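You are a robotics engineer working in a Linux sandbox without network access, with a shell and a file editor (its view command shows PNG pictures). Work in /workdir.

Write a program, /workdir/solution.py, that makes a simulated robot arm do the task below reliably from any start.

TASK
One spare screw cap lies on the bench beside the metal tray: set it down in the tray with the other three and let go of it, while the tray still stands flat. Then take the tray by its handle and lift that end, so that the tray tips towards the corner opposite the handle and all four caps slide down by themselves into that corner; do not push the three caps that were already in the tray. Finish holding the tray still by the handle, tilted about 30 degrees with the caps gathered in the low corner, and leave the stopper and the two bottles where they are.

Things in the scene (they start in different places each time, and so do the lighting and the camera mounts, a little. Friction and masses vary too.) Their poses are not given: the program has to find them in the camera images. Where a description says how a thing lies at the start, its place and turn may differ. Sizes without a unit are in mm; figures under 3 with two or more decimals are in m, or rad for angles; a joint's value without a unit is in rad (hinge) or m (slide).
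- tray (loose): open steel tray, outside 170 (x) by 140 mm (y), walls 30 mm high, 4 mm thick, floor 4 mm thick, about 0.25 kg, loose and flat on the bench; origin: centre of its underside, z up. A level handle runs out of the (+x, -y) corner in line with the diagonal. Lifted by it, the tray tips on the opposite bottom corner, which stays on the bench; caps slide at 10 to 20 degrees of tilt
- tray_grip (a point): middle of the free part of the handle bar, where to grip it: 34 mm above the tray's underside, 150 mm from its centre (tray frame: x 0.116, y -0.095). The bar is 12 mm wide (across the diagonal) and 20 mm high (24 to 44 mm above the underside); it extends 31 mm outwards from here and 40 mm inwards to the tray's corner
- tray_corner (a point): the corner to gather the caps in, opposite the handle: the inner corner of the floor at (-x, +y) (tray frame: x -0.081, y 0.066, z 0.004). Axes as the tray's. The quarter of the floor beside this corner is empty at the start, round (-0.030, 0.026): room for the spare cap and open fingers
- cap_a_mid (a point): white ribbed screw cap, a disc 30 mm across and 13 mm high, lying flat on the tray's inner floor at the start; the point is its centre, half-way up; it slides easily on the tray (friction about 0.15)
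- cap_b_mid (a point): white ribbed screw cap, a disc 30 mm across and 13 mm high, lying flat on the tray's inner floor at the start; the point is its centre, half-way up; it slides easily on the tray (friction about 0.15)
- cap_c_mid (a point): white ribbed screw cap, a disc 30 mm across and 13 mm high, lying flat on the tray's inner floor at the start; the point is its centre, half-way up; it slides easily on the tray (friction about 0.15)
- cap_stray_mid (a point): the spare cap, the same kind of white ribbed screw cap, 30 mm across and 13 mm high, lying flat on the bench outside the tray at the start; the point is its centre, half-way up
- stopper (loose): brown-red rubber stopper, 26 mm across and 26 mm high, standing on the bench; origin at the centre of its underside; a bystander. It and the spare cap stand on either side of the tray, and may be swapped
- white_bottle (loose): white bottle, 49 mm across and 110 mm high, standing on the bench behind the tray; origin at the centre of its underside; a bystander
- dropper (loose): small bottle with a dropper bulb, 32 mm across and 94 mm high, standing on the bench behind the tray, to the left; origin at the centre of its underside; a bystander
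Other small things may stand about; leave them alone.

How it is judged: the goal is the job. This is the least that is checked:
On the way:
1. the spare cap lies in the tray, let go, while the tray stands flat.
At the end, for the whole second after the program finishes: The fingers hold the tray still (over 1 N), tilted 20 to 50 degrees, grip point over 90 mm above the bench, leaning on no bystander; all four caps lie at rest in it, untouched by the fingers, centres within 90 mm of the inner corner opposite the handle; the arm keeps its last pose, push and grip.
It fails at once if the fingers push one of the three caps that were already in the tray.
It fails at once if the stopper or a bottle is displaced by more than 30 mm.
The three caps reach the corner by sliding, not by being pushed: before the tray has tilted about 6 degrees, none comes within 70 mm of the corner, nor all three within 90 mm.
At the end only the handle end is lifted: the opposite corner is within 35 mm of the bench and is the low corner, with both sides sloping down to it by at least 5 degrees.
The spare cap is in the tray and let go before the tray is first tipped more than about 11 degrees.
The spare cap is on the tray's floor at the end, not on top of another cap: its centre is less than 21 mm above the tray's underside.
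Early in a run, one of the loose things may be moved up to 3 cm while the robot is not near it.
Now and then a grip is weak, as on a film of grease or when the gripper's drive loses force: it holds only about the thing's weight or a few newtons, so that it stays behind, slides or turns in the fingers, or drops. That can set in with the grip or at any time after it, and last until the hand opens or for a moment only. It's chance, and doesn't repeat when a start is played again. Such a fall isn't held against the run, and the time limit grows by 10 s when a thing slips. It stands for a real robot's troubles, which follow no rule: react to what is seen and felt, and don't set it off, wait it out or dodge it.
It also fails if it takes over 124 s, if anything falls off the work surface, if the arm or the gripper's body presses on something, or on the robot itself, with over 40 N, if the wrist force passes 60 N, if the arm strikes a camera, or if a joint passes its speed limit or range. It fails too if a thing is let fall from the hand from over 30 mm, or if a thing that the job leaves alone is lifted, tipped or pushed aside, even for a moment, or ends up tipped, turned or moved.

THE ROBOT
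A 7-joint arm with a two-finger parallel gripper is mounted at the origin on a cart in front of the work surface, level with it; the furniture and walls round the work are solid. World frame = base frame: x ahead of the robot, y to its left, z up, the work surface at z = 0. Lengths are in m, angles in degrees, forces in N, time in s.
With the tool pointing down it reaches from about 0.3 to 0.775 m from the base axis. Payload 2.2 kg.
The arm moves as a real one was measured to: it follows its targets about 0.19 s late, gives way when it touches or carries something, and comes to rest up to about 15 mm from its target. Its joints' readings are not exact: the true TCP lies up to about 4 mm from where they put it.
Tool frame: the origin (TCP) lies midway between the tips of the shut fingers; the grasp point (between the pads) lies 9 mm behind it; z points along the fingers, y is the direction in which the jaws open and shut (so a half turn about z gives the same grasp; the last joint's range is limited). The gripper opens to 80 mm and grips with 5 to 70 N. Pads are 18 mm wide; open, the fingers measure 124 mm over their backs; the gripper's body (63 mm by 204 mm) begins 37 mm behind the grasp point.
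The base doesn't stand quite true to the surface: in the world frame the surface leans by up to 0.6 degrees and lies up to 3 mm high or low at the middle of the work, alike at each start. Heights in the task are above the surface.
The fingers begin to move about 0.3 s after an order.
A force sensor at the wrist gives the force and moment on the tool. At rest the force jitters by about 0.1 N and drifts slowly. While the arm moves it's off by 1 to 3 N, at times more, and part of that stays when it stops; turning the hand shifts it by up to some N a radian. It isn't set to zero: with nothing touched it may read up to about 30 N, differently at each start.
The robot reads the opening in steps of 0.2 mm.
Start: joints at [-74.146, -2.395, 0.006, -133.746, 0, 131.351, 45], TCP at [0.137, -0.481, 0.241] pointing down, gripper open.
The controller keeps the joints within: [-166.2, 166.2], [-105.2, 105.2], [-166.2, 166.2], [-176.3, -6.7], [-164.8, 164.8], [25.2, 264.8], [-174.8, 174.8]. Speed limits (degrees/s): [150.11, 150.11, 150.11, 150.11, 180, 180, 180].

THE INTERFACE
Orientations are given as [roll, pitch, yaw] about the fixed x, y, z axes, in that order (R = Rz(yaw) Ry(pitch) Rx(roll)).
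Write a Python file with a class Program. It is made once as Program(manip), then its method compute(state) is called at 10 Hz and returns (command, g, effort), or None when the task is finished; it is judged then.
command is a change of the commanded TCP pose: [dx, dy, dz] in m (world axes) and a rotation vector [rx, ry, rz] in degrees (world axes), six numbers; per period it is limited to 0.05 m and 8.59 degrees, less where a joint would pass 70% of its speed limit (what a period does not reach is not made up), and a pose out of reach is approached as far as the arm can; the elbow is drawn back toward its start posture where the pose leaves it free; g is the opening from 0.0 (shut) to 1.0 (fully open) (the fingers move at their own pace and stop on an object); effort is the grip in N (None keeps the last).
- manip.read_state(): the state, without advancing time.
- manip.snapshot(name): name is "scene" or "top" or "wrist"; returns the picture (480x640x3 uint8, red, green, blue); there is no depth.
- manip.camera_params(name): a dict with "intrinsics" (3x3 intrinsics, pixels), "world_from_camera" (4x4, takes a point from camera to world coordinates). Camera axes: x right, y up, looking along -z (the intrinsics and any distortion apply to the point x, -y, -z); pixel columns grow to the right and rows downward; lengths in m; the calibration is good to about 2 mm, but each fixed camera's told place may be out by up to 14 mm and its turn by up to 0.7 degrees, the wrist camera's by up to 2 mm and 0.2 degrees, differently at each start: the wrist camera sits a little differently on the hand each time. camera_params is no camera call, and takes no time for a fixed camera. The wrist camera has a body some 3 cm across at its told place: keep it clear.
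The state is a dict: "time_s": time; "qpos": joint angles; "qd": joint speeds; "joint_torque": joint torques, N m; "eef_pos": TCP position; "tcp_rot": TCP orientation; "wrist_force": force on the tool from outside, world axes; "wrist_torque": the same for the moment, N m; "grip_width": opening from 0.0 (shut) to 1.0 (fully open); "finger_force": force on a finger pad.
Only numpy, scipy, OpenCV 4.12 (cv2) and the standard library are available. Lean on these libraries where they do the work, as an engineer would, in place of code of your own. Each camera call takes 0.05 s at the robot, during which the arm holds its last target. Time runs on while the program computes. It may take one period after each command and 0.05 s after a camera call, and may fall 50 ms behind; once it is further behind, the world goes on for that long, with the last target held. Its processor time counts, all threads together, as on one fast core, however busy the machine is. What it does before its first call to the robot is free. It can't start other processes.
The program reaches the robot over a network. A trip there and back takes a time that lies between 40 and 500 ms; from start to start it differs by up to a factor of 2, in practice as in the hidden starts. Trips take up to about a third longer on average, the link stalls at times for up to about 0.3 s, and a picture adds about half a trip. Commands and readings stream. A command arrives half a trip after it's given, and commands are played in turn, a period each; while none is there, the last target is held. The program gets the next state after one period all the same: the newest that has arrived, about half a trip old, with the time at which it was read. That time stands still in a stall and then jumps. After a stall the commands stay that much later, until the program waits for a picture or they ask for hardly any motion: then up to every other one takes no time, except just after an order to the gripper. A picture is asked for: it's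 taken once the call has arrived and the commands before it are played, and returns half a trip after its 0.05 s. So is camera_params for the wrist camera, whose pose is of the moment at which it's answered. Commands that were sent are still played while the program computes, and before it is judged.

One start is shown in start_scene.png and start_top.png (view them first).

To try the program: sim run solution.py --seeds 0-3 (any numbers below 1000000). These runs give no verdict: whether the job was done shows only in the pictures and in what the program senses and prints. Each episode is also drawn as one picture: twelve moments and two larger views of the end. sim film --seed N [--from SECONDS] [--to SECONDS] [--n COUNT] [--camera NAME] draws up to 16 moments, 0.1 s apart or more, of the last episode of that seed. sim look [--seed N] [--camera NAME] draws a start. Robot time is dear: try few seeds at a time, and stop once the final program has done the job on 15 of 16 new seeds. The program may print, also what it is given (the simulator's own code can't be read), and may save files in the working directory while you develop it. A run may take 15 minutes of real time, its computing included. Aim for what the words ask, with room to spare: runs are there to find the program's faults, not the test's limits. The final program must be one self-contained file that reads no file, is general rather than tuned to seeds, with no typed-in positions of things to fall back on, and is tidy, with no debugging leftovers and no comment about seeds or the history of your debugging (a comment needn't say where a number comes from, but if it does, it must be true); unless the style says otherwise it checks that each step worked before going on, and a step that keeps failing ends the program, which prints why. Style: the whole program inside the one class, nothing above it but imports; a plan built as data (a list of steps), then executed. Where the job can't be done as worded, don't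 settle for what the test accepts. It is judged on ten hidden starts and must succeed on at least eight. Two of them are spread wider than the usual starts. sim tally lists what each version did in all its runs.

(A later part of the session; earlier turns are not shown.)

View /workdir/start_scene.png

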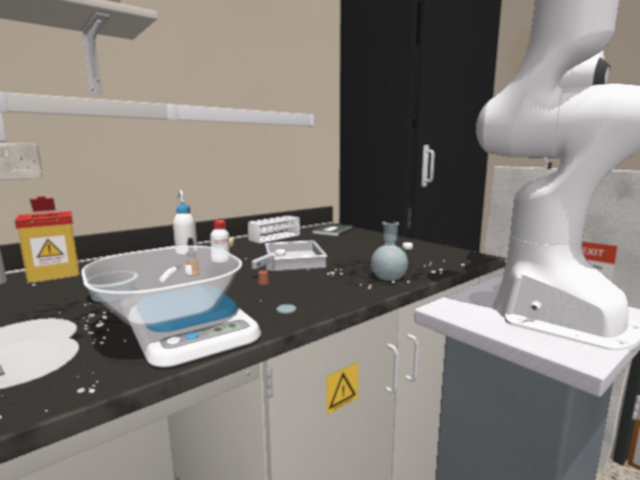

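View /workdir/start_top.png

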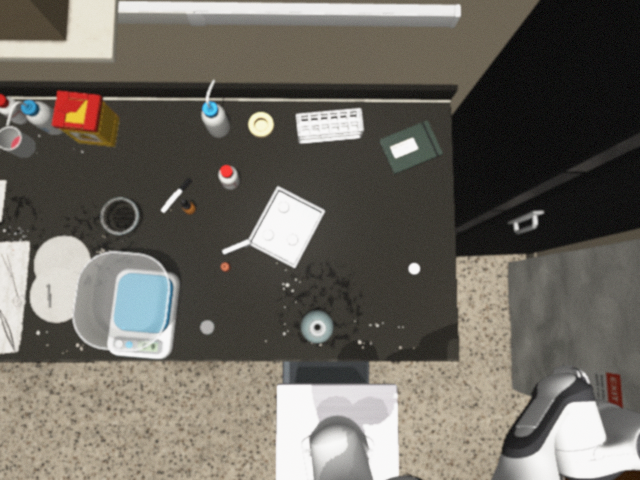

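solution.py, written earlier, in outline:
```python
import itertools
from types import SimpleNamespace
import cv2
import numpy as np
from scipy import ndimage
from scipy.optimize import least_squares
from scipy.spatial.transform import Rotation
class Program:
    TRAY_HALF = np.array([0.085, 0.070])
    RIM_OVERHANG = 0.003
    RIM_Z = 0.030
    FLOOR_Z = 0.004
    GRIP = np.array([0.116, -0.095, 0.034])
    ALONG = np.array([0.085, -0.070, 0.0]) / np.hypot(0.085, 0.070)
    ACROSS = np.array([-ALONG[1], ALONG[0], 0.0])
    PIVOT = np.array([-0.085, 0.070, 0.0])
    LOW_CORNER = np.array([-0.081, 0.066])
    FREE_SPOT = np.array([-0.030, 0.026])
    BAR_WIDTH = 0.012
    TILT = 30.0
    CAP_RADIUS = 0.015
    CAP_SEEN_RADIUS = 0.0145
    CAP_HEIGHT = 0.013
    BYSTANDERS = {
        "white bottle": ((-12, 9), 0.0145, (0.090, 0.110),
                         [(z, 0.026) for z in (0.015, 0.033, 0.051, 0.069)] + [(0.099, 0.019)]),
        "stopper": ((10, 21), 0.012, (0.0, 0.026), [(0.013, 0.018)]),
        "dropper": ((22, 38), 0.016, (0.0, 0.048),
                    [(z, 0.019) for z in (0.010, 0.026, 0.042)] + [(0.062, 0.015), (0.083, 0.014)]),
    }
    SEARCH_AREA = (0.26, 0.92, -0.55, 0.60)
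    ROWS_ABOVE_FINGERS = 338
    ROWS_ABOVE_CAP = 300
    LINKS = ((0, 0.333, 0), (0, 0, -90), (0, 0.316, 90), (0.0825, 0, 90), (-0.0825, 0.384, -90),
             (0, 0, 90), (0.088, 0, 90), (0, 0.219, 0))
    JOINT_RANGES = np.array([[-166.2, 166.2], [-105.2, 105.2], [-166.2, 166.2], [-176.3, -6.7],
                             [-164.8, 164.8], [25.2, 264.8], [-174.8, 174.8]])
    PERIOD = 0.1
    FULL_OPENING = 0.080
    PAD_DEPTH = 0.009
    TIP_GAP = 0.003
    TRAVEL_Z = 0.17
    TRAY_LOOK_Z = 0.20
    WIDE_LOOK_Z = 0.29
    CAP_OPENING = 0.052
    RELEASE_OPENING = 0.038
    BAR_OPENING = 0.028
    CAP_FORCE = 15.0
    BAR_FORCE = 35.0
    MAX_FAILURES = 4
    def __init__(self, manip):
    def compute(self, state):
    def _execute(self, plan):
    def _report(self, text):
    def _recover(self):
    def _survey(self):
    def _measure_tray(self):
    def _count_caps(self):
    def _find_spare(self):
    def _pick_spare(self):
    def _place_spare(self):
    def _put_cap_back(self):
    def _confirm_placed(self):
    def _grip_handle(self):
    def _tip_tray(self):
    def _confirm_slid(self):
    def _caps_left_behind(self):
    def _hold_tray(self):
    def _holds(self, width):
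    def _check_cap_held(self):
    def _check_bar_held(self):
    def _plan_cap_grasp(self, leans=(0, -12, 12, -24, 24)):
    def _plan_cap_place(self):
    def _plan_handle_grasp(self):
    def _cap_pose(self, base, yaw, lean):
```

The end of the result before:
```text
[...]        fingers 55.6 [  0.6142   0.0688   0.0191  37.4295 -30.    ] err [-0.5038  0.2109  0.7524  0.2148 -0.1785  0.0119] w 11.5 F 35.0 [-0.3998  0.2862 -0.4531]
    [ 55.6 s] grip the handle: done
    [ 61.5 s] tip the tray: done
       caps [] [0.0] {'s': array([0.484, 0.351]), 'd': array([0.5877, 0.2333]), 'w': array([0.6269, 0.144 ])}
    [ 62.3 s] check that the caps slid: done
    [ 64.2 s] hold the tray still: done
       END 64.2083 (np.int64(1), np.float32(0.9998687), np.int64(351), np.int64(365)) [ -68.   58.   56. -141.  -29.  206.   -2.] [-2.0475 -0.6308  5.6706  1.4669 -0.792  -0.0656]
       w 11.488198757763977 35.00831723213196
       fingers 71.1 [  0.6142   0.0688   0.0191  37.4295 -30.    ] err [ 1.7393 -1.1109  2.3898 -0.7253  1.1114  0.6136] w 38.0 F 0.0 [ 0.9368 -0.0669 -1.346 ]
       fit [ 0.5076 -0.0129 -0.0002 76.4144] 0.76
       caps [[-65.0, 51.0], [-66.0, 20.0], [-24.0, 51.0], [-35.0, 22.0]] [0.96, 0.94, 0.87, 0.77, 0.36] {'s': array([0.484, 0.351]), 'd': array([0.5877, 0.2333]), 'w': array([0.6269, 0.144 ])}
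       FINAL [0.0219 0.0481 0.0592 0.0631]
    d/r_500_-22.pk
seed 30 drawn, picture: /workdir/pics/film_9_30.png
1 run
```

```bash
cd /workdir; which gcc cc; python3 -c "import mujoco" ; python3 - <<'E'
import pickle,cv2,numpy as np
c=[]
for f,ts in (('d/r_500_-22.pk',(40,50,62.3)),('d/r_540_122.pk',(52.5,62,73.4)),('d/r_552_-98.pk',(42,53,65.4)),('d/r_604_146.pk',(45,50,62))):
    rec,log=pickle.load(open(f,'rb'))
    for t in ts:
        r=min(rec,key=lambda r:abs(r[1]-t));im=r[0][0][...,::-1].copy();cv2.putText(im,'%.1f'%r[1],(5,20),0,.7,(0,255,0),2);c.append(im)
cv2.imwrite('m.png',np.vstack([np.hstack(c[i:i+3]) for i in range(0,len(c),3)]))
rec,log=pickle.load(open('d/r_540_122.pk','rb'))
print([(round(l[0]['time_s'],1),round(l[0]['grip_width']*80,1),round(l[0]['finger_force'],1),round(l[0]['eef_pos'][2].item()*1e3)) for l in log if 20.5<l[0]['time_s']<23 or 35<l[0]['time_s']<38])
E
```

View /workdir/m.png

```text
[(20.8, 52.0, 0.0, 9), (20.9, 52.0, 0.0, 10), (21.0, 52.0, 0.0, 10), (21.1, 45.8, 0.0, 10), (21.2, 36.3, 0.0, 10), (21.3, 29.2, 15.0, 10), (21.4, 29.2, 15.0, 10), (21.5, 29.4, 6.3, 10), (21.6, 29.7, 0.8, 10), (21.7, 29.7, 0.8, 10), (21.8, 29.7, 0.8, 10), (21.9, 29.7, 0.8, 10), (22.0, 29.7, 0.8, 10), (22.1, 29.7, 0.8, 10), (22.2, 29.7, 0.8, 10), (22.3, 29.7, 0.8, 12), (22.4, 29.4, 0.7, 17), (22.5, 11.5, 0.0, 26), (35.4, 52.0, 0.0, 9), (35.5, 52.0, 0.0, 9), (35.6, 52.0, 0.0, 9), (35.7, 45.8, 0.0, 9), (35.8, 36.3, 0.0, 9), (35.9, 29.2, 15.0, 9), (36.0, 29.2, 15.0, 9), (36.1, 29.6, 3.6, 9), (36.2, 29.6, 2.7, 10), (36.3, 29.6, 2.7, 10), (36.4, 29.6, 2.7, 10), (36.5, 29.6, 2.7, 10), (36.6, 29.6, 2.7, 10), (36.7, 29.6, 2.7, 10), (36.8, 29.6, 2.7, 10), (36.9, 29.6, 2.7, 12), (37.0, 29.6, 2.7, 17), (37.1, 29.6, 2.7, 25), (37.2, 29.6, 2.7, 38), (37.3, 29.6, 2.7, 52), (37.4, 29.6, 2.7, 68), (37.5, 29.6, 2.7, 85), (37.6, 29.6, 2.7, 100)]
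which: no gcc in (/usr/local/sbin:/usr/local/bin:/usr/sbin:/usr/bin:/sbin:/bin)
which: no cc in (/usr/local/sbin:/usr/local/bin:/usr/sbin:/usr/bin:/sbin:/bin)
```

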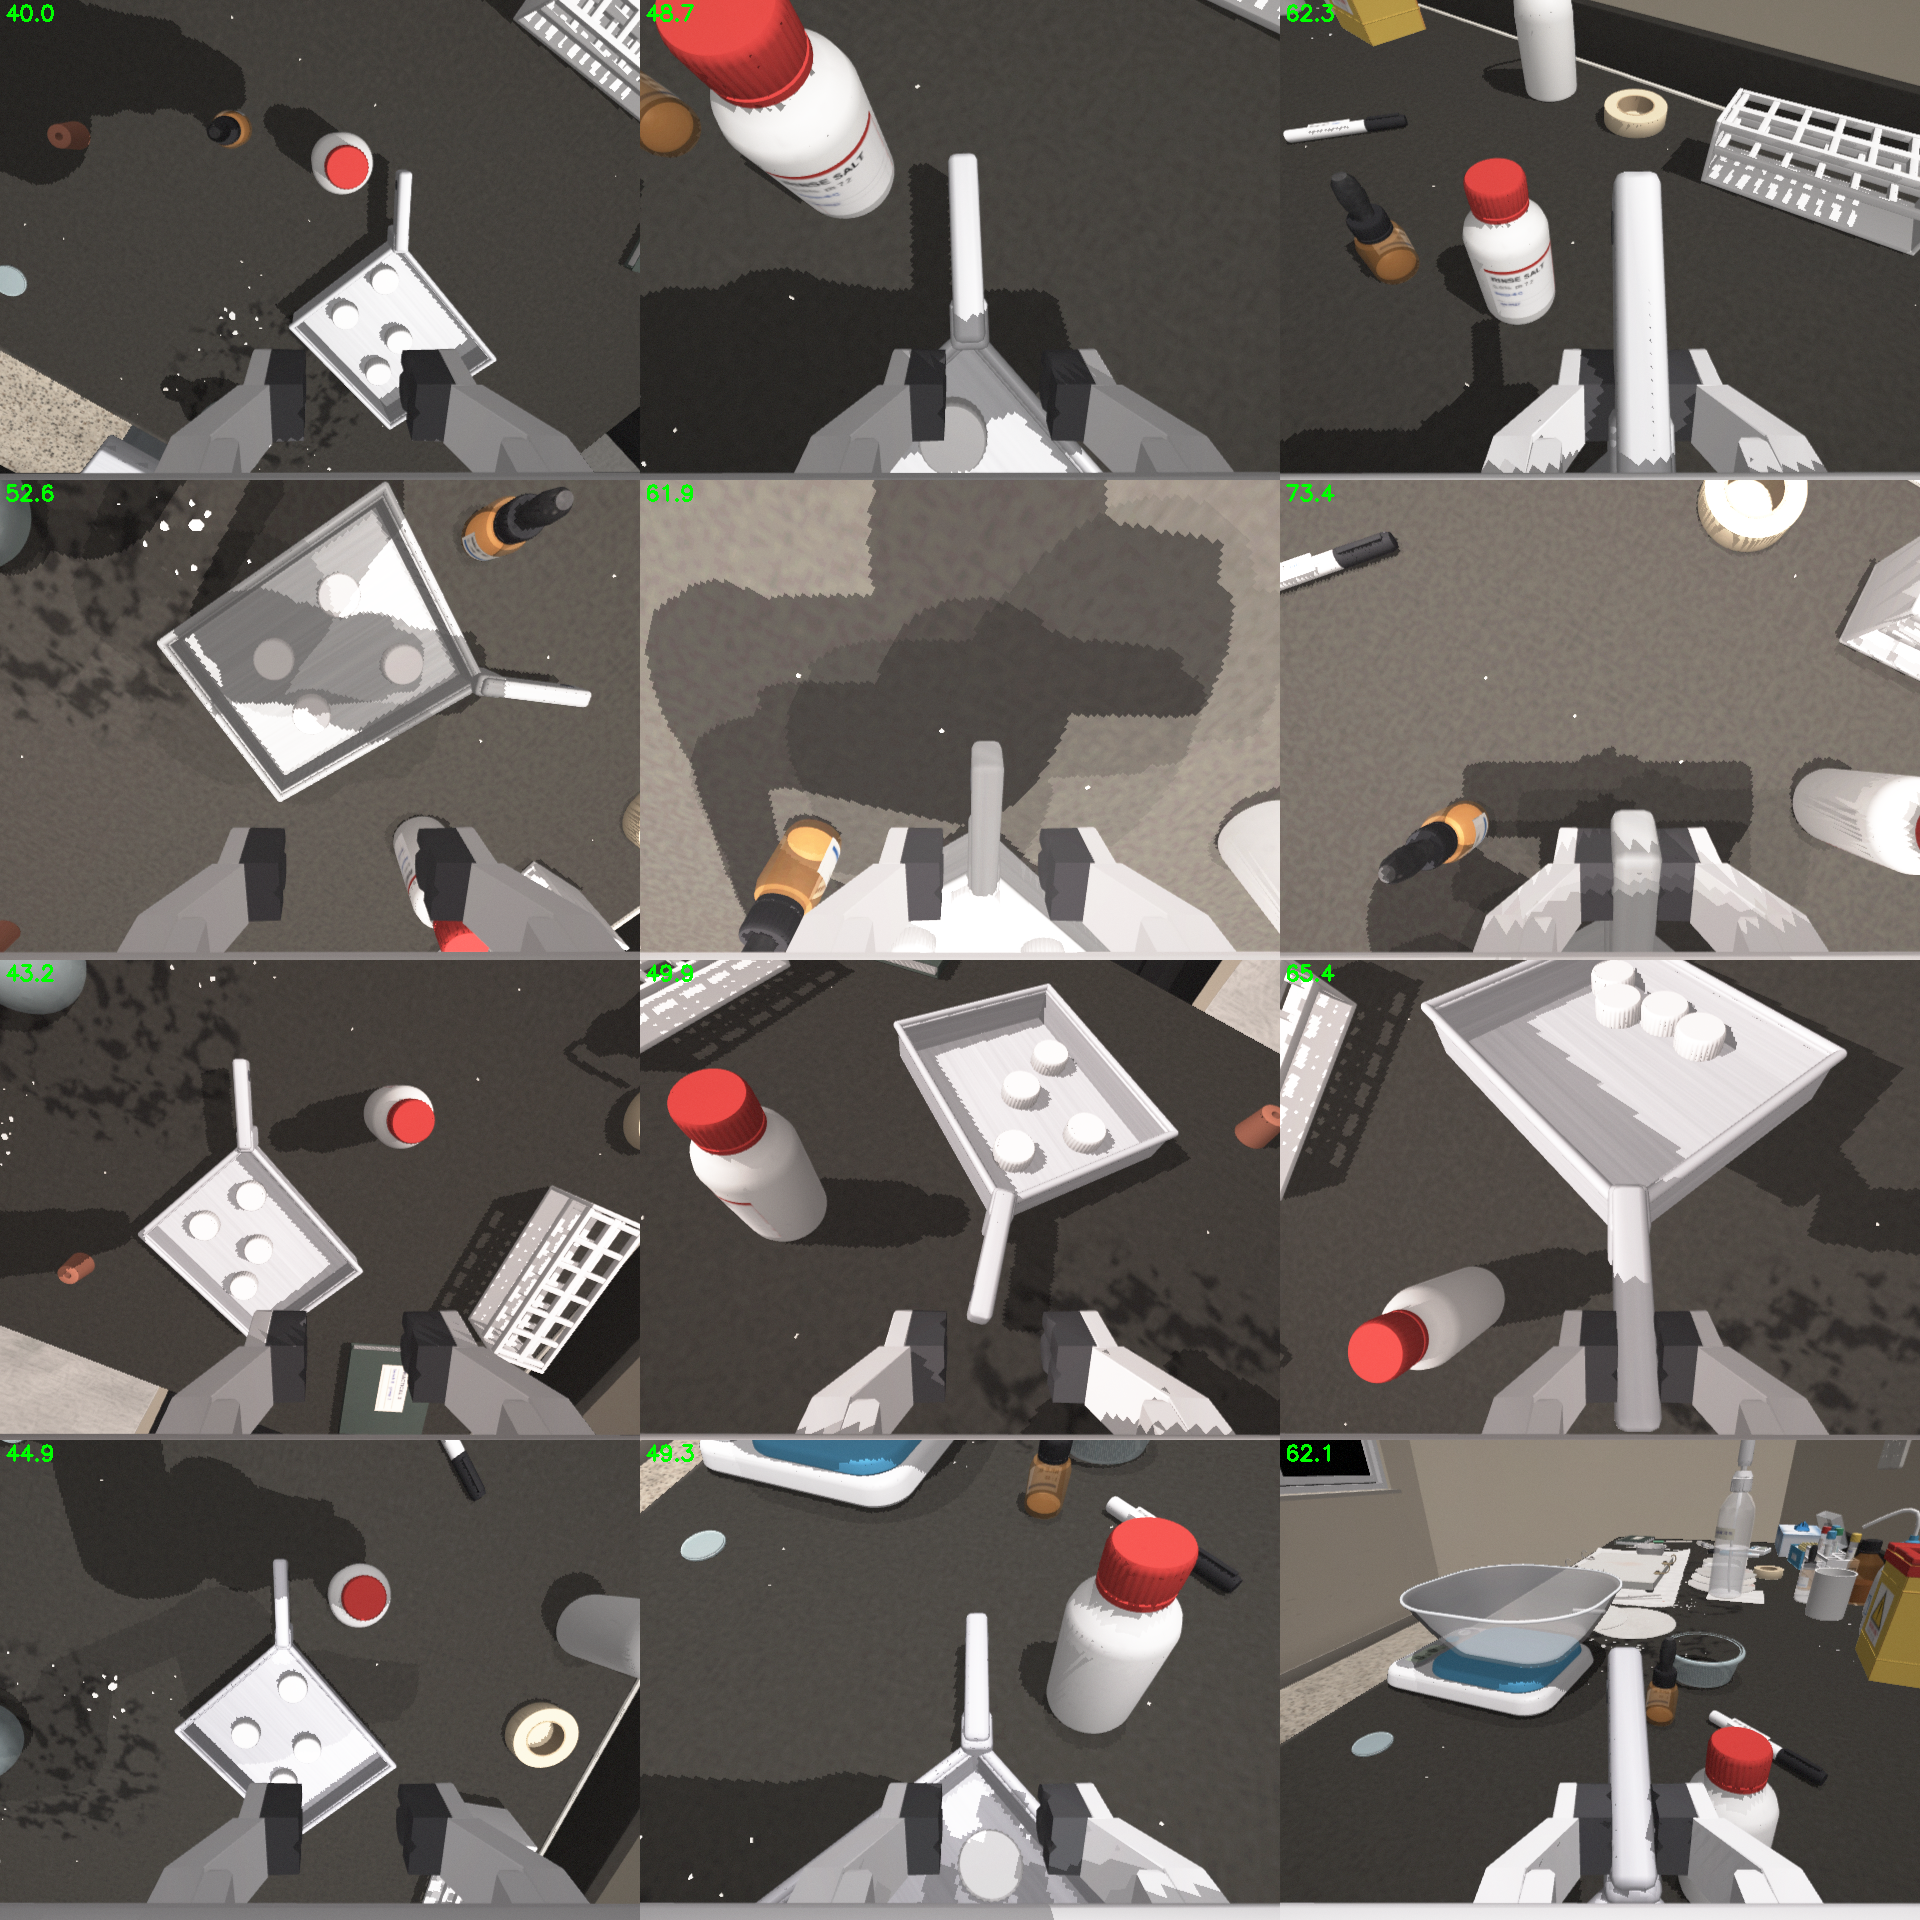

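```bash
cd /workdir; python3 -c "import mujoco; print(mujoco.__version__)"; cat > jam.py <<'E'
import mujoco,numpy as np,sys
from multiprocessing import Pool
def model(mf,mc):
    g=f'priority="1" friction="{mf} 0.005 0.0001"'
    caps=''.join(f'<body pos="0 0 .0066"><freejoint/><geom type="cylinder" size=".015 .0065" mass=".004" friction="{mc} .005 .0001"/></body>' for _ in range(4))
    return mujoco.MjModel.from_xml_string(f'''<mujoco><option timestep="0.002" cone="elliptic" impratio="10"/><default><geom solref=".006 1"/></default><worldbody>
    <geom type="plane" size="1 1 1" {g}/><geom type="box" size=".01 .1 .03" pos="-.091 0 0" {g}/><geom type="box" size=".01 .1 .03" pos=".091 0 0" {g}/>
    <geom type="box" size=".1 .01 .03" pos="0 .076 0" {g}/><geom type="box" size=".1 .01 .03" pos="0 -.076 0" {g}/>{caps}</worldbody></mujoco>''')
def start(r):
    while 1:
        p=np.array([[r.uniform(.028,.058),r.uniform(.02,.04)],[r.uniform(.035,.06),r.uniform(-.046,-.028)],
          [r.uniform(-.025,.01),r.uniform(-.015,.012)] if r.random()<.6 else [r.uniform(-.045,-.02),r.uniform(-.046,-.025)],[r.uniform(-.04,-.025),r.uniform(.02,.043)]])
        if min(np.linalg.norm(p[i]-p[j]) for i in range(4) for j in range(i))>.04: return p
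# (time, tilt, sway); positive sway lowers the short (-x) wall
S={'plain':[(0,0,0),(5,30,0),(6,30,0)],
 'bias5':[(0,0,0),(5,30,5),(6,30,0),(7,30,0)],
 'rock+10':[(0,0,0),(5,30,0),(6.5,30,10),(8,30,0),(9,30,0)],
 'rock+-10':[(0,0,0),(5,30,0),(6.5,30,10),(9,30,-10),(10.5,30,0),(11.5,30,0)],
 'rock+16':[(0,0,0),(5,30,0),(6.5,30,16),(8,30,0),(9,30,0)],
 'bias10':[(0,0,0),(5,30,10),(6.5,30,0),(7.5,30,0)],
 'bias14':[(0,0,0),(5,30,14),(6.5,30,0),(7.5,30,0)],
 'over40':[(0,0,0),(6,40,0),(7.5,30,0),(8.5,30,0)]}
A=np.array([-.772,.635]);B=np.array([-.635,-.772])
def trial(a):
    name,mc,seed=a;r=np.random.default_rng(seed);mf=r.uniform(.11,.22);m=model(mf,mc or mf);d=mujoco.MjData(m);p=start(r);e=r.normal(0,1.5)
    for i in range(4): d.qpos[7*i:7*i+2]=p[i]
    k=np.array(S[name],float)
    for t in np.arange(0,k[-1,0],.02):
        i=np.searchsorted(k[:,0],t,'right')-1;u=(t-k[i,0])/(k[i+1,0]-k[i,0]);u=u*u*(3-2*u);th,sw=np.radians(k[i,1:]+u*(k[i+1,1:]-k[i,1:])+[0,e])
        m.opt.gravity[:]=9.81*np.r_[np.sin(th)*np.cos(sw)*A+np.sin(sw)*B,-np.cos(th)*np.cos(sw)];mujoco.mj_step(m,d,10)
    return max(np.linalg.norm(d.qpos[7*i:7*i+2]-[-.081,.066]) for i in range(4))
if __name__=='__main__':
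  with Pool(4) as P:
    for name in S:
        o=[]
        for mc in (0,.5,1):
            x=np.array(P.map(trial,[(name,mc,s) for s in range(200)]));o.append('mu %.1f: >90 %4.1f%% >80 %4.1f%%'%(mc,100*(x>.09).mean(),100*(x>.08).mean()))
        print(name.ljust(9),' | '.join(o),flush=True)
E
time python3 jam.py
```

```text
3.10.0
plain     mu 0.0: >90  1.0% >80  4.5% | mu 0.5: >90  1.5% >80  8.0% | mu 1.0: >90  1.5% >80  8.5%
bias5     mu 0.0: >90  0.0% >80  2.0% | mu 0.5: >90  0.0% >80  4.0% | mu 1.0: >90  0.0% >80  3.5%
rock+10   mu 0.0: >90  0.5% >80  1.5% | mu 0.5: >90  0.5% >80  2.0% | mu 1.0: >90  0.5% >80  1.5%
rock+-10  mu 0.0: >90  0.5% >80  1.5% | mu 0.5: >90  0.5% >80  2.0% | mu 1.0: >90  0.5% >80  1.0%
rock+16   mu 0.0: >90  0.5% >80  1.0% | mu 0.5: >90  0.5% >80  0.5% | mu 1.0: >90  0.5% >80  0.5%
bias10    mu 0.0: >90  4.5% >80 17.0% | mu 0.5: >90  4.5% >80 21.5% | mu 1.0: >90  4.5% >80 22.0%
bias14    mu 0.0: >90 16.0% >80 35.5% | mu 0.5: >90 16.0% >80 43.5% | mu 1.0: >90 15.0% >80 41.5%
over40    mu 0.0: >90  1.0% >80  3.5% | mu 0.5: >90  1.5% >80  6.0% | mu 1.0: >90  1.0% >80  5.0%

real	24m54.809s
user	89m55.755s
sys	0m1.051s
```

```bash
cd /workdir; python3 - <<'E'
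s=open('jam.py').read()
s=s.replace("k=np.array(S[name],float)","""c=np.array([-.066,.051])-p.mean(0);b=np.degrees(np.arctan(.5*(c@B)/(c@A)))
    k=np.array({'plain':[(0,0,0),(5,30,0),(5.6,30,0)],'aim':[(0,0,0),(5,30,b),(6,30,0),(6.5,30,0)],'aim+rock':[(0,0,0),(5,30,b),(6.2,30,10),(7.6,30,0),(8,30,0)]}[name],float)""")
s=s.replace("for name in S:","for name in ('plain','aim','aim+rock'):").replace("(0,.5,1)","(.5,)").replace("range(200)","range(1000,1400)").replace("r.normal(0,1.5)","r.normal(0,2.5)")
open('jam2.py','w').write(s)
E
(python3 jam2.py > jam2.out 2>&1 &)
cat > capdet.py <<'E'
import pickle,glob,numpy as np,cv2
from scipy import ndimage
from solution import Program
cases=[]
for f in glob.glob('d/r_*.pk'):
    rec,log=pickle.load(open(f,'rb'))
    for a,t,tray,pose in rec:
        if a[3]==480 or tray is None or pose[2]<.19 or pose[4]!=0 or np.linalg.norm(pose[:2]-tray[:2])>.09: continue
        P=Program(None);P.tray=tray;v=P._make_view(*a)
        try:P._track_tray(v)
        except RuntimeError: continue
        cases.append((f,t,P,v,pose[2]))
for f in glob.glob('old/r_*.pk'):
    rec,log=pickle.load(open(f,'rb'))
    for a,t,tray,pose in rec:
        if a[0]!='wrist' or pose[2]<.19 or np.linalg.norm(pose[:2]-tray[:2])>.05: continue
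        P=Program(None);P.tray=tray;v=P._make_view(*a[1:],338);P._track_tray(v);cases.append((f,t,P,v,pose[2]))
def det(P,v,sig=.8,neg=.5,side=1.5,floor=0,sc=.012,rad=.0145,blur=.8,raw=False,spread=0,inner=0):
    cell=.00075;area=P._square(P.tray,.12)
    ch=np.log(cv2.cvtColor(v.image,cv2.COLOR_RGB2GRAY).astype(np.float32)+20) if raw else v.shade
    shade=P._flatten(v,ch,area,P.tray[2]+.017,cell)
    ax,ay=(np.nan_to_num(ndimage.gaussian_filter(shade,sig,order=o)) for o in ((0,1),(1,0)))
    score=np.zeros_like(shade);r=rad/cell;an=np.linspace(0,2*np.pi,48,endpoint=False)
    for c,s in zip(np.cos(an),np.sin(an)):
        ra,si=c*ax+s*ay,c*ay-s*ax
        vote=np.tanh(np.maximum(np.maximum(-ra,neg*ra)-side*np.abs(si)-floor,0)/sc).astype(np.float32)
        if spread: vote=cv2.dilate(vote,np.ones((spread,spread)))
        score+=np.roll(vote,(-round(r*s),-round(r*c)),axis=(0,1))/48
    score=cv2.GaussianBlur(score,(0,0),blur)
    rows,cols=np.indices(score.shape);pl=P._world_to_tray(np.dstack([area[0]+cols*cell,area[2]+rows*cell]))
    score[(np.abs(pl)>P.TRAY_HALF-.015-inner).any(2)]=0;o=[]
    for k in range(5):
        o.append(score.max());c=pl[np.unravel_index(score.argmax(),score.shape)];score[np.linalg.norm(pl-c,axis=2)<.026]=0
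    return o
N=[4 if t>34 and v.rows==338 else 3 for f,t,P,v,z in cases]
def ev(**k):
    r=[det(P,v,**k) for f,t,P,v,z in cases]
    print(k,'true',np.sort([a[n-1] for a,n in zip(r,N)])[:5].round(2),'false',np.sort([a[n] for a,n in zip(r,N)])[-4:].round(2),flush=True)
if __name__=='__main__':
    print([(round(c[1]),round(c[4],2),n) for c,n in zip(cases,N)])
    ev();ev(neg=0);ev(neg=.2);ev(neg=0,sc=.005);ev(neg=0,sc=.005,side=2.5);ev(neg=0,sc=.005,raw=True);ev(neg=0,sc=.005,raw=True,rad=.014);ev(neg=0,sc=.005,raw=True,floor=.002);ev(neg=.3,sc=.005,raw=True,floor=.002,side=3);ev(neg=0,sc=.005,raw=True,blur=.4,rad=.0141,side=2.5);ev(neg=1,sc=.005,raw=True,blur=.4,side=3)
E
python3 capdet.py
```

```text
[(6, np.float64(0.29), 3), (25, np.float64(0.2), 3), (37, np.float64(0.2), 4), (76, np.float64(0.2), 4), (7, np.float64(0.29), 3), (41, np.float64(0.2), 3), (53, np.float64(0.2), 4), (56, np.float64(0.2), 4), (86, np.float64(0.2), 4), (28, np.float64(0.2), 3), (42, np.float64(0.2), 4), (76, np.float64(0.2), 4), (26, np.float64(0.2), 3), (37, np.float64(0.2), 4), (79, np.float64(0.2), 4), (7, np.float64(0.2), 3), (65, np.float64(0.2), 4), (6, np.float64(0.2), 3), (62, np.float64(0.2), 4)]
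{} true [0.5  0.55 0.56 0.63 0.64] false [0.42 0.42 0.43 0.44]
{'neg': 0} true [0.45 0.45 0.46 0.46 0.47] false [0.41 0.42 0.43 0.44]
{'neg': 0.2} true [0.46 0.47 0.48 0.48 0.52] false [0.41 0.42 0.43 0.44]
{'neg': 0, 'sc': 0.005} true [0.47 0.48 0.48 0.5  0.51] false [0.46 0.47 0.48 0.5 ]
{'neg': 0, 'sc': 0.005, 'side': 2.5} true [0.45 0.45 0.46 0.46 0.49] false [0.32 0.32 0.34 0.36]
{'neg': 0, 'sc': 0.005, 'raw': True} true [0.46 0.46 0.47 0.48 0.49] false [0.45 0.45 0.47 0.48]
{'neg': 0, 'sc': 0.005, 'raw': True, 'rad': 0.014} true [0.53 0.68 0.71 0.72 0.73] false [0.45 0.46 0.47 0.49]
{'neg': 0, 'sc': 0.005, 'raw': True, 'floor': 0.002} true [0.44 0.44 0.46 0.47 0.47] false [0.4  0.41 0.42 0.43]
{'neg': 0.3, 'sc': 0.005, 'raw': True, 'floor': 0.002, 'side': 3} true [0.39 0.43 0.46 0.46 0.5 ] false [0.25 0.26 0.26 0.29]
{'neg': 0, 'sc': 0.005, 'raw': True, 'blur': 0.4, 'rad': 0.0141, 'side': 2.5} true [0.57 0.7  0.72 0.74 0.79] false [0.37 0.38 0.38 0.38]
{'neg': 1, 'sc': 0.005, 'raw': True, 'blur': 0.4, 'side': 3} true [0.61 0.69 0.72 0.72 0.75] false [0.39 0.41 0.42 0.43]
```

```bash
cd /workdir; cat > cd2.py <<'E'
from capdet import *
for rad in (.0138,.0141):
  for neg,side,floor,sc in ((.5,3,.001,.003),(1,3,.002,.003),(1,4,.001,.003),(.5,2.5,.002,.004),(0,3,.001,.002)):
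    ev(raw=True,blur=.4,rad=rad,neg=neg,side=side,floor=floor,sc=sc)
for sig in (.6,1.1,1.5): ev(raw=True,blur=.4,rad=.014,neg=.5,side=3,floor=.001,sc=.003,sig=sig)
ev(raw=True,blur=.6,rad=.014,neg=.5,side=5,floor=.002,sc=.003,spread=2)
ev(raw=False,blur=.4,rad=.014,neg=.5,side=3,floor=.001,sc=.003)
E
python3 cd2.py; cat jam2.out
```

```text
{'raw': True, 'blur': 0.4, 'rad': 0.0138, 'neg': 0.5, 'side': 3, 'floor': 0.001, 'sc': 0.003} true [0.66 0.69 0.77 0.82 0.82] false [0.33 0.33 0.33 0.36]
{'raw': True, 'blur': 0.4, 'rad': 0.0138, 'neg': 1, 'side': 3, 'floor': 0.002, 'sc': 0.003} true [0.65 0.77 0.81 0.82 0.82] false [0.37 0.37 0.38 0.41]
{'raw': True, 'blur': 0.4, 'rad': 0.0138, 'neg': 1, 'side': 4, 'floor': 0.001, 'sc': 0.003} true [0.61 0.68 0.74 0.77 0.79] false [0.31 0.32 0.32 0.33]
{'raw': True, 'blur': 0.4, 'rad': 0.0138, 'neg': 0.5, 'side': 2.5, 'floor': 0.002, 'sc': 0.004} true [0.64 0.72 0.82 0.83 0.83] false [0.35 0.36 0.36 0.36]
{'raw': True, 'blur': 0.4, 'rad': 0.0138, 'neg': 0, 'side': 3, 'floor': 0.001, 'sc': 0.002} true [0.65 0.7  0.77 0.82 0.83] false [0.33 0.34 0.35 0.36]
{'raw': True, 'blur': 0.4, 'rad': 0.0141, 'neg': 0.5, 'side': 3, 'floor': 0.001, 'sc': 0.003} true [0.65 0.68 0.68 0.7  0.77] false [0.33 0.34 0.35 0.36]
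{'raw': True, 'blur': 0.4, 'rad': 0.0141, 'neg': 1, 'side': 3, 'floor': 0.002, 'sc': 0.003} true [0.68 0.69 0.71 0.8  0.81] false [0.36 0.36 0.36 0.37]
{'raw': True, 'blur': 0.4, 'rad': 0.0141, 'neg': 1, 'side': 4, 'floor': 0.001, 'sc': 0.003} true [0.63 0.63 0.67 0.72 0.75] false [0.32 0.33 0.33 0.35]
{'raw': True, 'blur': 0.4, 'rad': 0.0141, 'neg': 0.5, 'side': 2.5, 'floor': 0.002, 'sc': 0.004} true [0.67 0.71 0.72 0.73 0.77] false [0.35 0.35 0.36 0.37]
{'raw': True, 'blur': 0.4, 'rad': 0.0141, 'neg': 0, 'side': 3, 'floor': 0.001, 'sc': 0.002} true [0.56 0.65 0.7  0.71 0.75] false [0.35 0.35 0.37 0.37]
{'raw': True, 'blur': 0.4, 'rad': 0.014, 'neg': 0.5, 'side': 3, 'floor': 0.001, 'sc': 0.003, 'sig': 0.6} true [0.63 0.69 0.71 0.74 0.77] false [0.33 0.33 0.35 0.36]
{'raw': True, 'blur': 0.4, 'rad': 0.014, 'neg': 0.5, 'side': 3, 'floor': 0.001, 'sc': 0.003, 'sig': 1.1} true [0.63 0.68 0.69 0.7  0.76] false [0.33 0.34 0.35 0.36]
{'raw': True, 'blur': 0.4, 'rad': 0.014, 'neg': 0.5, 'side': 3, 'floor': 0.001, 'sc': 0.003, 'sig': 1.5} true [0.55 0.62 0.66 0.7  0.72] false [0.35 0.36 0.36 0.38]
{'raw': True, 'blur': 0.6, 'rad': 0.014, 'neg': 0.5, 'side': 5, 'floor': 0.002, 'sc': 0.003, 'spread': 2} true [0.64 0.8  0.8  0.83 0.85] false [0.35 0.36 0.36 0.36]
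{'raw': False, 'blur': 0.4, 'rad': 0.014, 'neg': 0.5, 'side': 3, 'floor': 0.001, 'sc': 0.003} true [0.63 0.7  0.7  0.72 0.76] false [0.33 0.34 0.35 0.35]
plain     mu 0.5: >90 14.5% >80 24.5%
```

```bash
cd /workdir; while pgrep -f jam2.py >/dev/null; do sleep 5; done; cat jam2.out; diff jam.py jam2.py
```

```text
plain     mu 0.5: >90 14.5% >80 24.5%
aim       mu 0.5: >90  8.2% >80 16.5%
aim+rock  mu 0.5: >90  6.8% >80 12.2%
25c25
<     name,mc,seed=a;r=np.random.default_rng(seed);mf=r.uniform(.11,.22);m=model(mf,mc or mf);d=mujoco.MjData(m);p=start(r);e=r.normal(0,1.5)
---
>     name,mc,seed=a;r=np.random.default_rng(seed);mf=r.uniform(.11,.22);m=model(mf,mc or mf);d=mujoco.MjData(m);p=start(r);e=r.normal(0,2.5)
27c27,28
<     k=np.array(S[name],float)
---
>     c=np.array([-.066,.051])-p.mean(0);b=np.degrees(np.arctan(.5*(c@B)/(c@A)))
>     k=np.array({'plain':[(0,0,0),(5,30,0),(5.6,30,0)],'aim':[(0,0,0),(5,30,b),(6,30,0),(6.5,30,0)],'aim+rock':[(0,0,0),(5,30,b),(6.2,30,10),(7.6,30,0),(8,30,0)]}[name],float)
34c35
<     for name in S:
---
>     for name in ('plain','aim','aim+rock'):
36,37c37,38
<         for mc in (0,.5,1):
<             x=np.array(P.map(trial,[(name,mc,s) for s in range(200)]));o.append('mu %.1f: >90 %4.1f%% >80 %4.1f%%'%(mc,100*(x>.09).mean(),100*(x>.08).mean()))
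---
>         for mc in (.5,):
>             x=np.array(P.map(trial,[(name,mc,s) for s in range(1000,1400)]));o.append('mu %.1f: >90 %4.1f%% >80 %4.1f%%'%(mc,100*(x>.09).mean(),100*(x>.08).mean()))
```

```bash
cd /workdir; cat > jam3.py <<'E'
from jam import *
def trial(a):
    name,seed=a;r=np.random.default_rng(seed);mf=r.uniform(.11,.22);m=model(mf,.5);d=mujoco.MjData(m);p=start(r);e=r.normal(0,2.5)
    for i in range(4): d.qpos[7*i:7*i+2]=p[i]
    c=np.array([-.066,.051])-p.mean(0);b=np.degrees(np.arctan(.5*(c@B)/(c@A)))
    k=np.array({'plain':[(0,0,0),(5,30,0),(8,30,0)],'aim':[(0,0,0),(5,30,b),(6,30,0),(8,30,0)]}[name],float);o=[]
    for n,t in enumerate(np.arange(1.2,k[-1,0],.02)):
        i=np.searchsorted(k[:,0],t,'right')-1;u=(t-k[i,0])/(k[i+1,0]-k[i,0]);u=u*u*(3-2*u);th,sw=np.radians(k[i,1:]+u*(k[i+1,1:]-k[i,1:])+[0,e])
        m.opt.gravity[:]=9.81*np.r_[np.sin(th)*np.cos(sw)*A+np.sin(sw)*B,-np.cos(th)*np.cos(sw)];mujoco.mj_step(m,d,10)
        if n in (190,220,240,290,339): o.append(max(np.linalg.norm(d.qpos[7*i:7*i+2]-[-.081,.066]) for i in range(4)))
    return [mf*100,e,b]+[x*1e3 for x in o]+[x*1e3 for i in range(4) for x in d.qpos[7*i:7*i+2]]
if __name__=='__main__':
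  np.set_printoptions(precision=0,suppress=True,linewidth=200)
  with Pool(4) as P:
    for name in ('plain','aim'):
        x=np.array(P.map(trial,[(name,s) for s in range(1000,1160)]));print(name,(x[:,3:8]>90).mean(0)*100);print(x[x[:,4]>90])
E
time python3 jam3.py
```

```text
plain [13. 13. 13. 13. 13.]
[[ 15.  -3.   6.  96.  96.  96.  96.  96.  14.  51. -12.  35. -42.  34. -66.  51.]
 [ 20.  -6.   5. 106. 106. 106. 106. 106.  24.  51.  -6.  51. -36.  51. -66.  51.]
 [ 17.  -4.   6. 106. 106. 106. 106. 106.  24.  51.  -6.  51. -36.  51. -66.  51.]
 [ 11.  -4.   6. 106. 106. 106. 106. 106.  24.  51.  -6.  51. -36.  51. -66.  51.]
 [ 18.  -7.   2. 106. 106. 106. 106. 106.  24.  51.  -6.  51. -36.  51. -66.  51.]
 [ 22.  -4.   3.  99.  99.  99.  99.  99.  17.  51. -10.  39. -66.  40. -38.  51.]
 [ 21.  -2.   4.  91.  91.  91.  91.  91.   9.  51. -13.  30. -43.  32. -66.  51.]
 [ 21.   7.   3.  90.  90.  90.  90.  90. -38.  36. -66. -23. -66.   9. -66.  48.]
 [ 21.  -1.   7.  99.  99.  99.  99.  99.  17.  51.  -8.  35. -37.  45. -66.  51.]
 [ 16.  -5.   1.  97.  97.  97.  97.  97.  14.  51. -11.  35. -66.  51. -36.  51.]
 [ 12.   4.   0.  96.  96.  96.  96.  96. -44.  51. -66.   1. -66. -29. -66.  31.]
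 [ 11.  -3.   1.  94.  94.  94.  94.  94.  12.  51. -14.  36. -66.  37. -40.  51.]
 [ 18.  -3.   4.  93.  93.  93.  93.  93.  10.  51. -20.  51. -43.  32. -66.  51.]
 [ 15.  -4.   3. 106. 106. 106. 106. 106.  24.  51.  -6.  48. -36.  51. -66.  51.]
 [ 19.  -4.   7.  99.  99.  99.  99.  99.  17.  51. -10.  37. -36.  51. -66.  51.]
 [ 13.  -4.   1. 102. 102. 102. 102. 102.  20.  51. -10.  51. -66.  37. -40.  51.]
 [ 16.   6.   2.  92.  92.  92.  92.  92. -40.  51. -66.   5. -66. -25. -66.  35.]
 [ 18.  -5.   2.  97.  97.  97.  97.  97.  14.  51. -16.  51. -66.  29. -46.  51.]
 [ 16.  -2.   4.  99.  99.  99.  99.  99.  16.  51. -14.  51. -66.  31. -44.  51.]
 [ 13.  -5.   2. 106. 106. 106. 106. 106.  24.  51.  -6.  51. -66.  51. -36.  51.]
 [ 12.  -5.   1. 106. 106. 106. 106. 106.  24.  51.  -6.  51. -66.  51. -36.  51.]]
aim [7. 6. 6. 6. 6.]
[[ 20.  -6.   5.  96.  96.  96.  96.  96.  14.  51. -11.  34. -36.  51. -66.  51.]
 [ 18.  -7.   2. 106. 106. 106. 106. 106.  24.  51.  -6.  51. -36.  51. -66.  51.]
 [ 21.   7.   3. 106. 106. 106. 106. 106. -62.  21. -66. -39. -66.  -8. -66.  51.]
 [ 16.  -5.   1.  96.  96.  96.  96.  96.  13.  51. -11.  34. -66.  51. -36.  51.]
 [ 12.   4.   0.  97.  97.  97.  97.  97. -44.  51. -66.   0. -66. -30. -66.  30.]
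 [ 13.  -4.   1.  96.  96.  96.  96.  96.  13.  51. -17.  51. -66.  28. -47.  51.]
 [ 16.   6.   2.  94.  94.  94.  94.  94. -42.  51. -66.   3. -66. -27. -66.  33.]
 [ 13.  -5.   2. 102. 102. 102. 102. 102.  20.  51. -10.  51. -66.  36. -40.  51.]
 [ 19.   6.   6.  98.  98.  94.  94.  94. -42.  51. -66. -27. -66.   3. -66.  33.]
 [ 12.  -5.   1. 106. 106. 106. 106. 106.  24.  51.  -6.  51. -66.  51. -36.  51.]]

real	2m14.574s
user	8m17.710s
sys	0m0.287s
```

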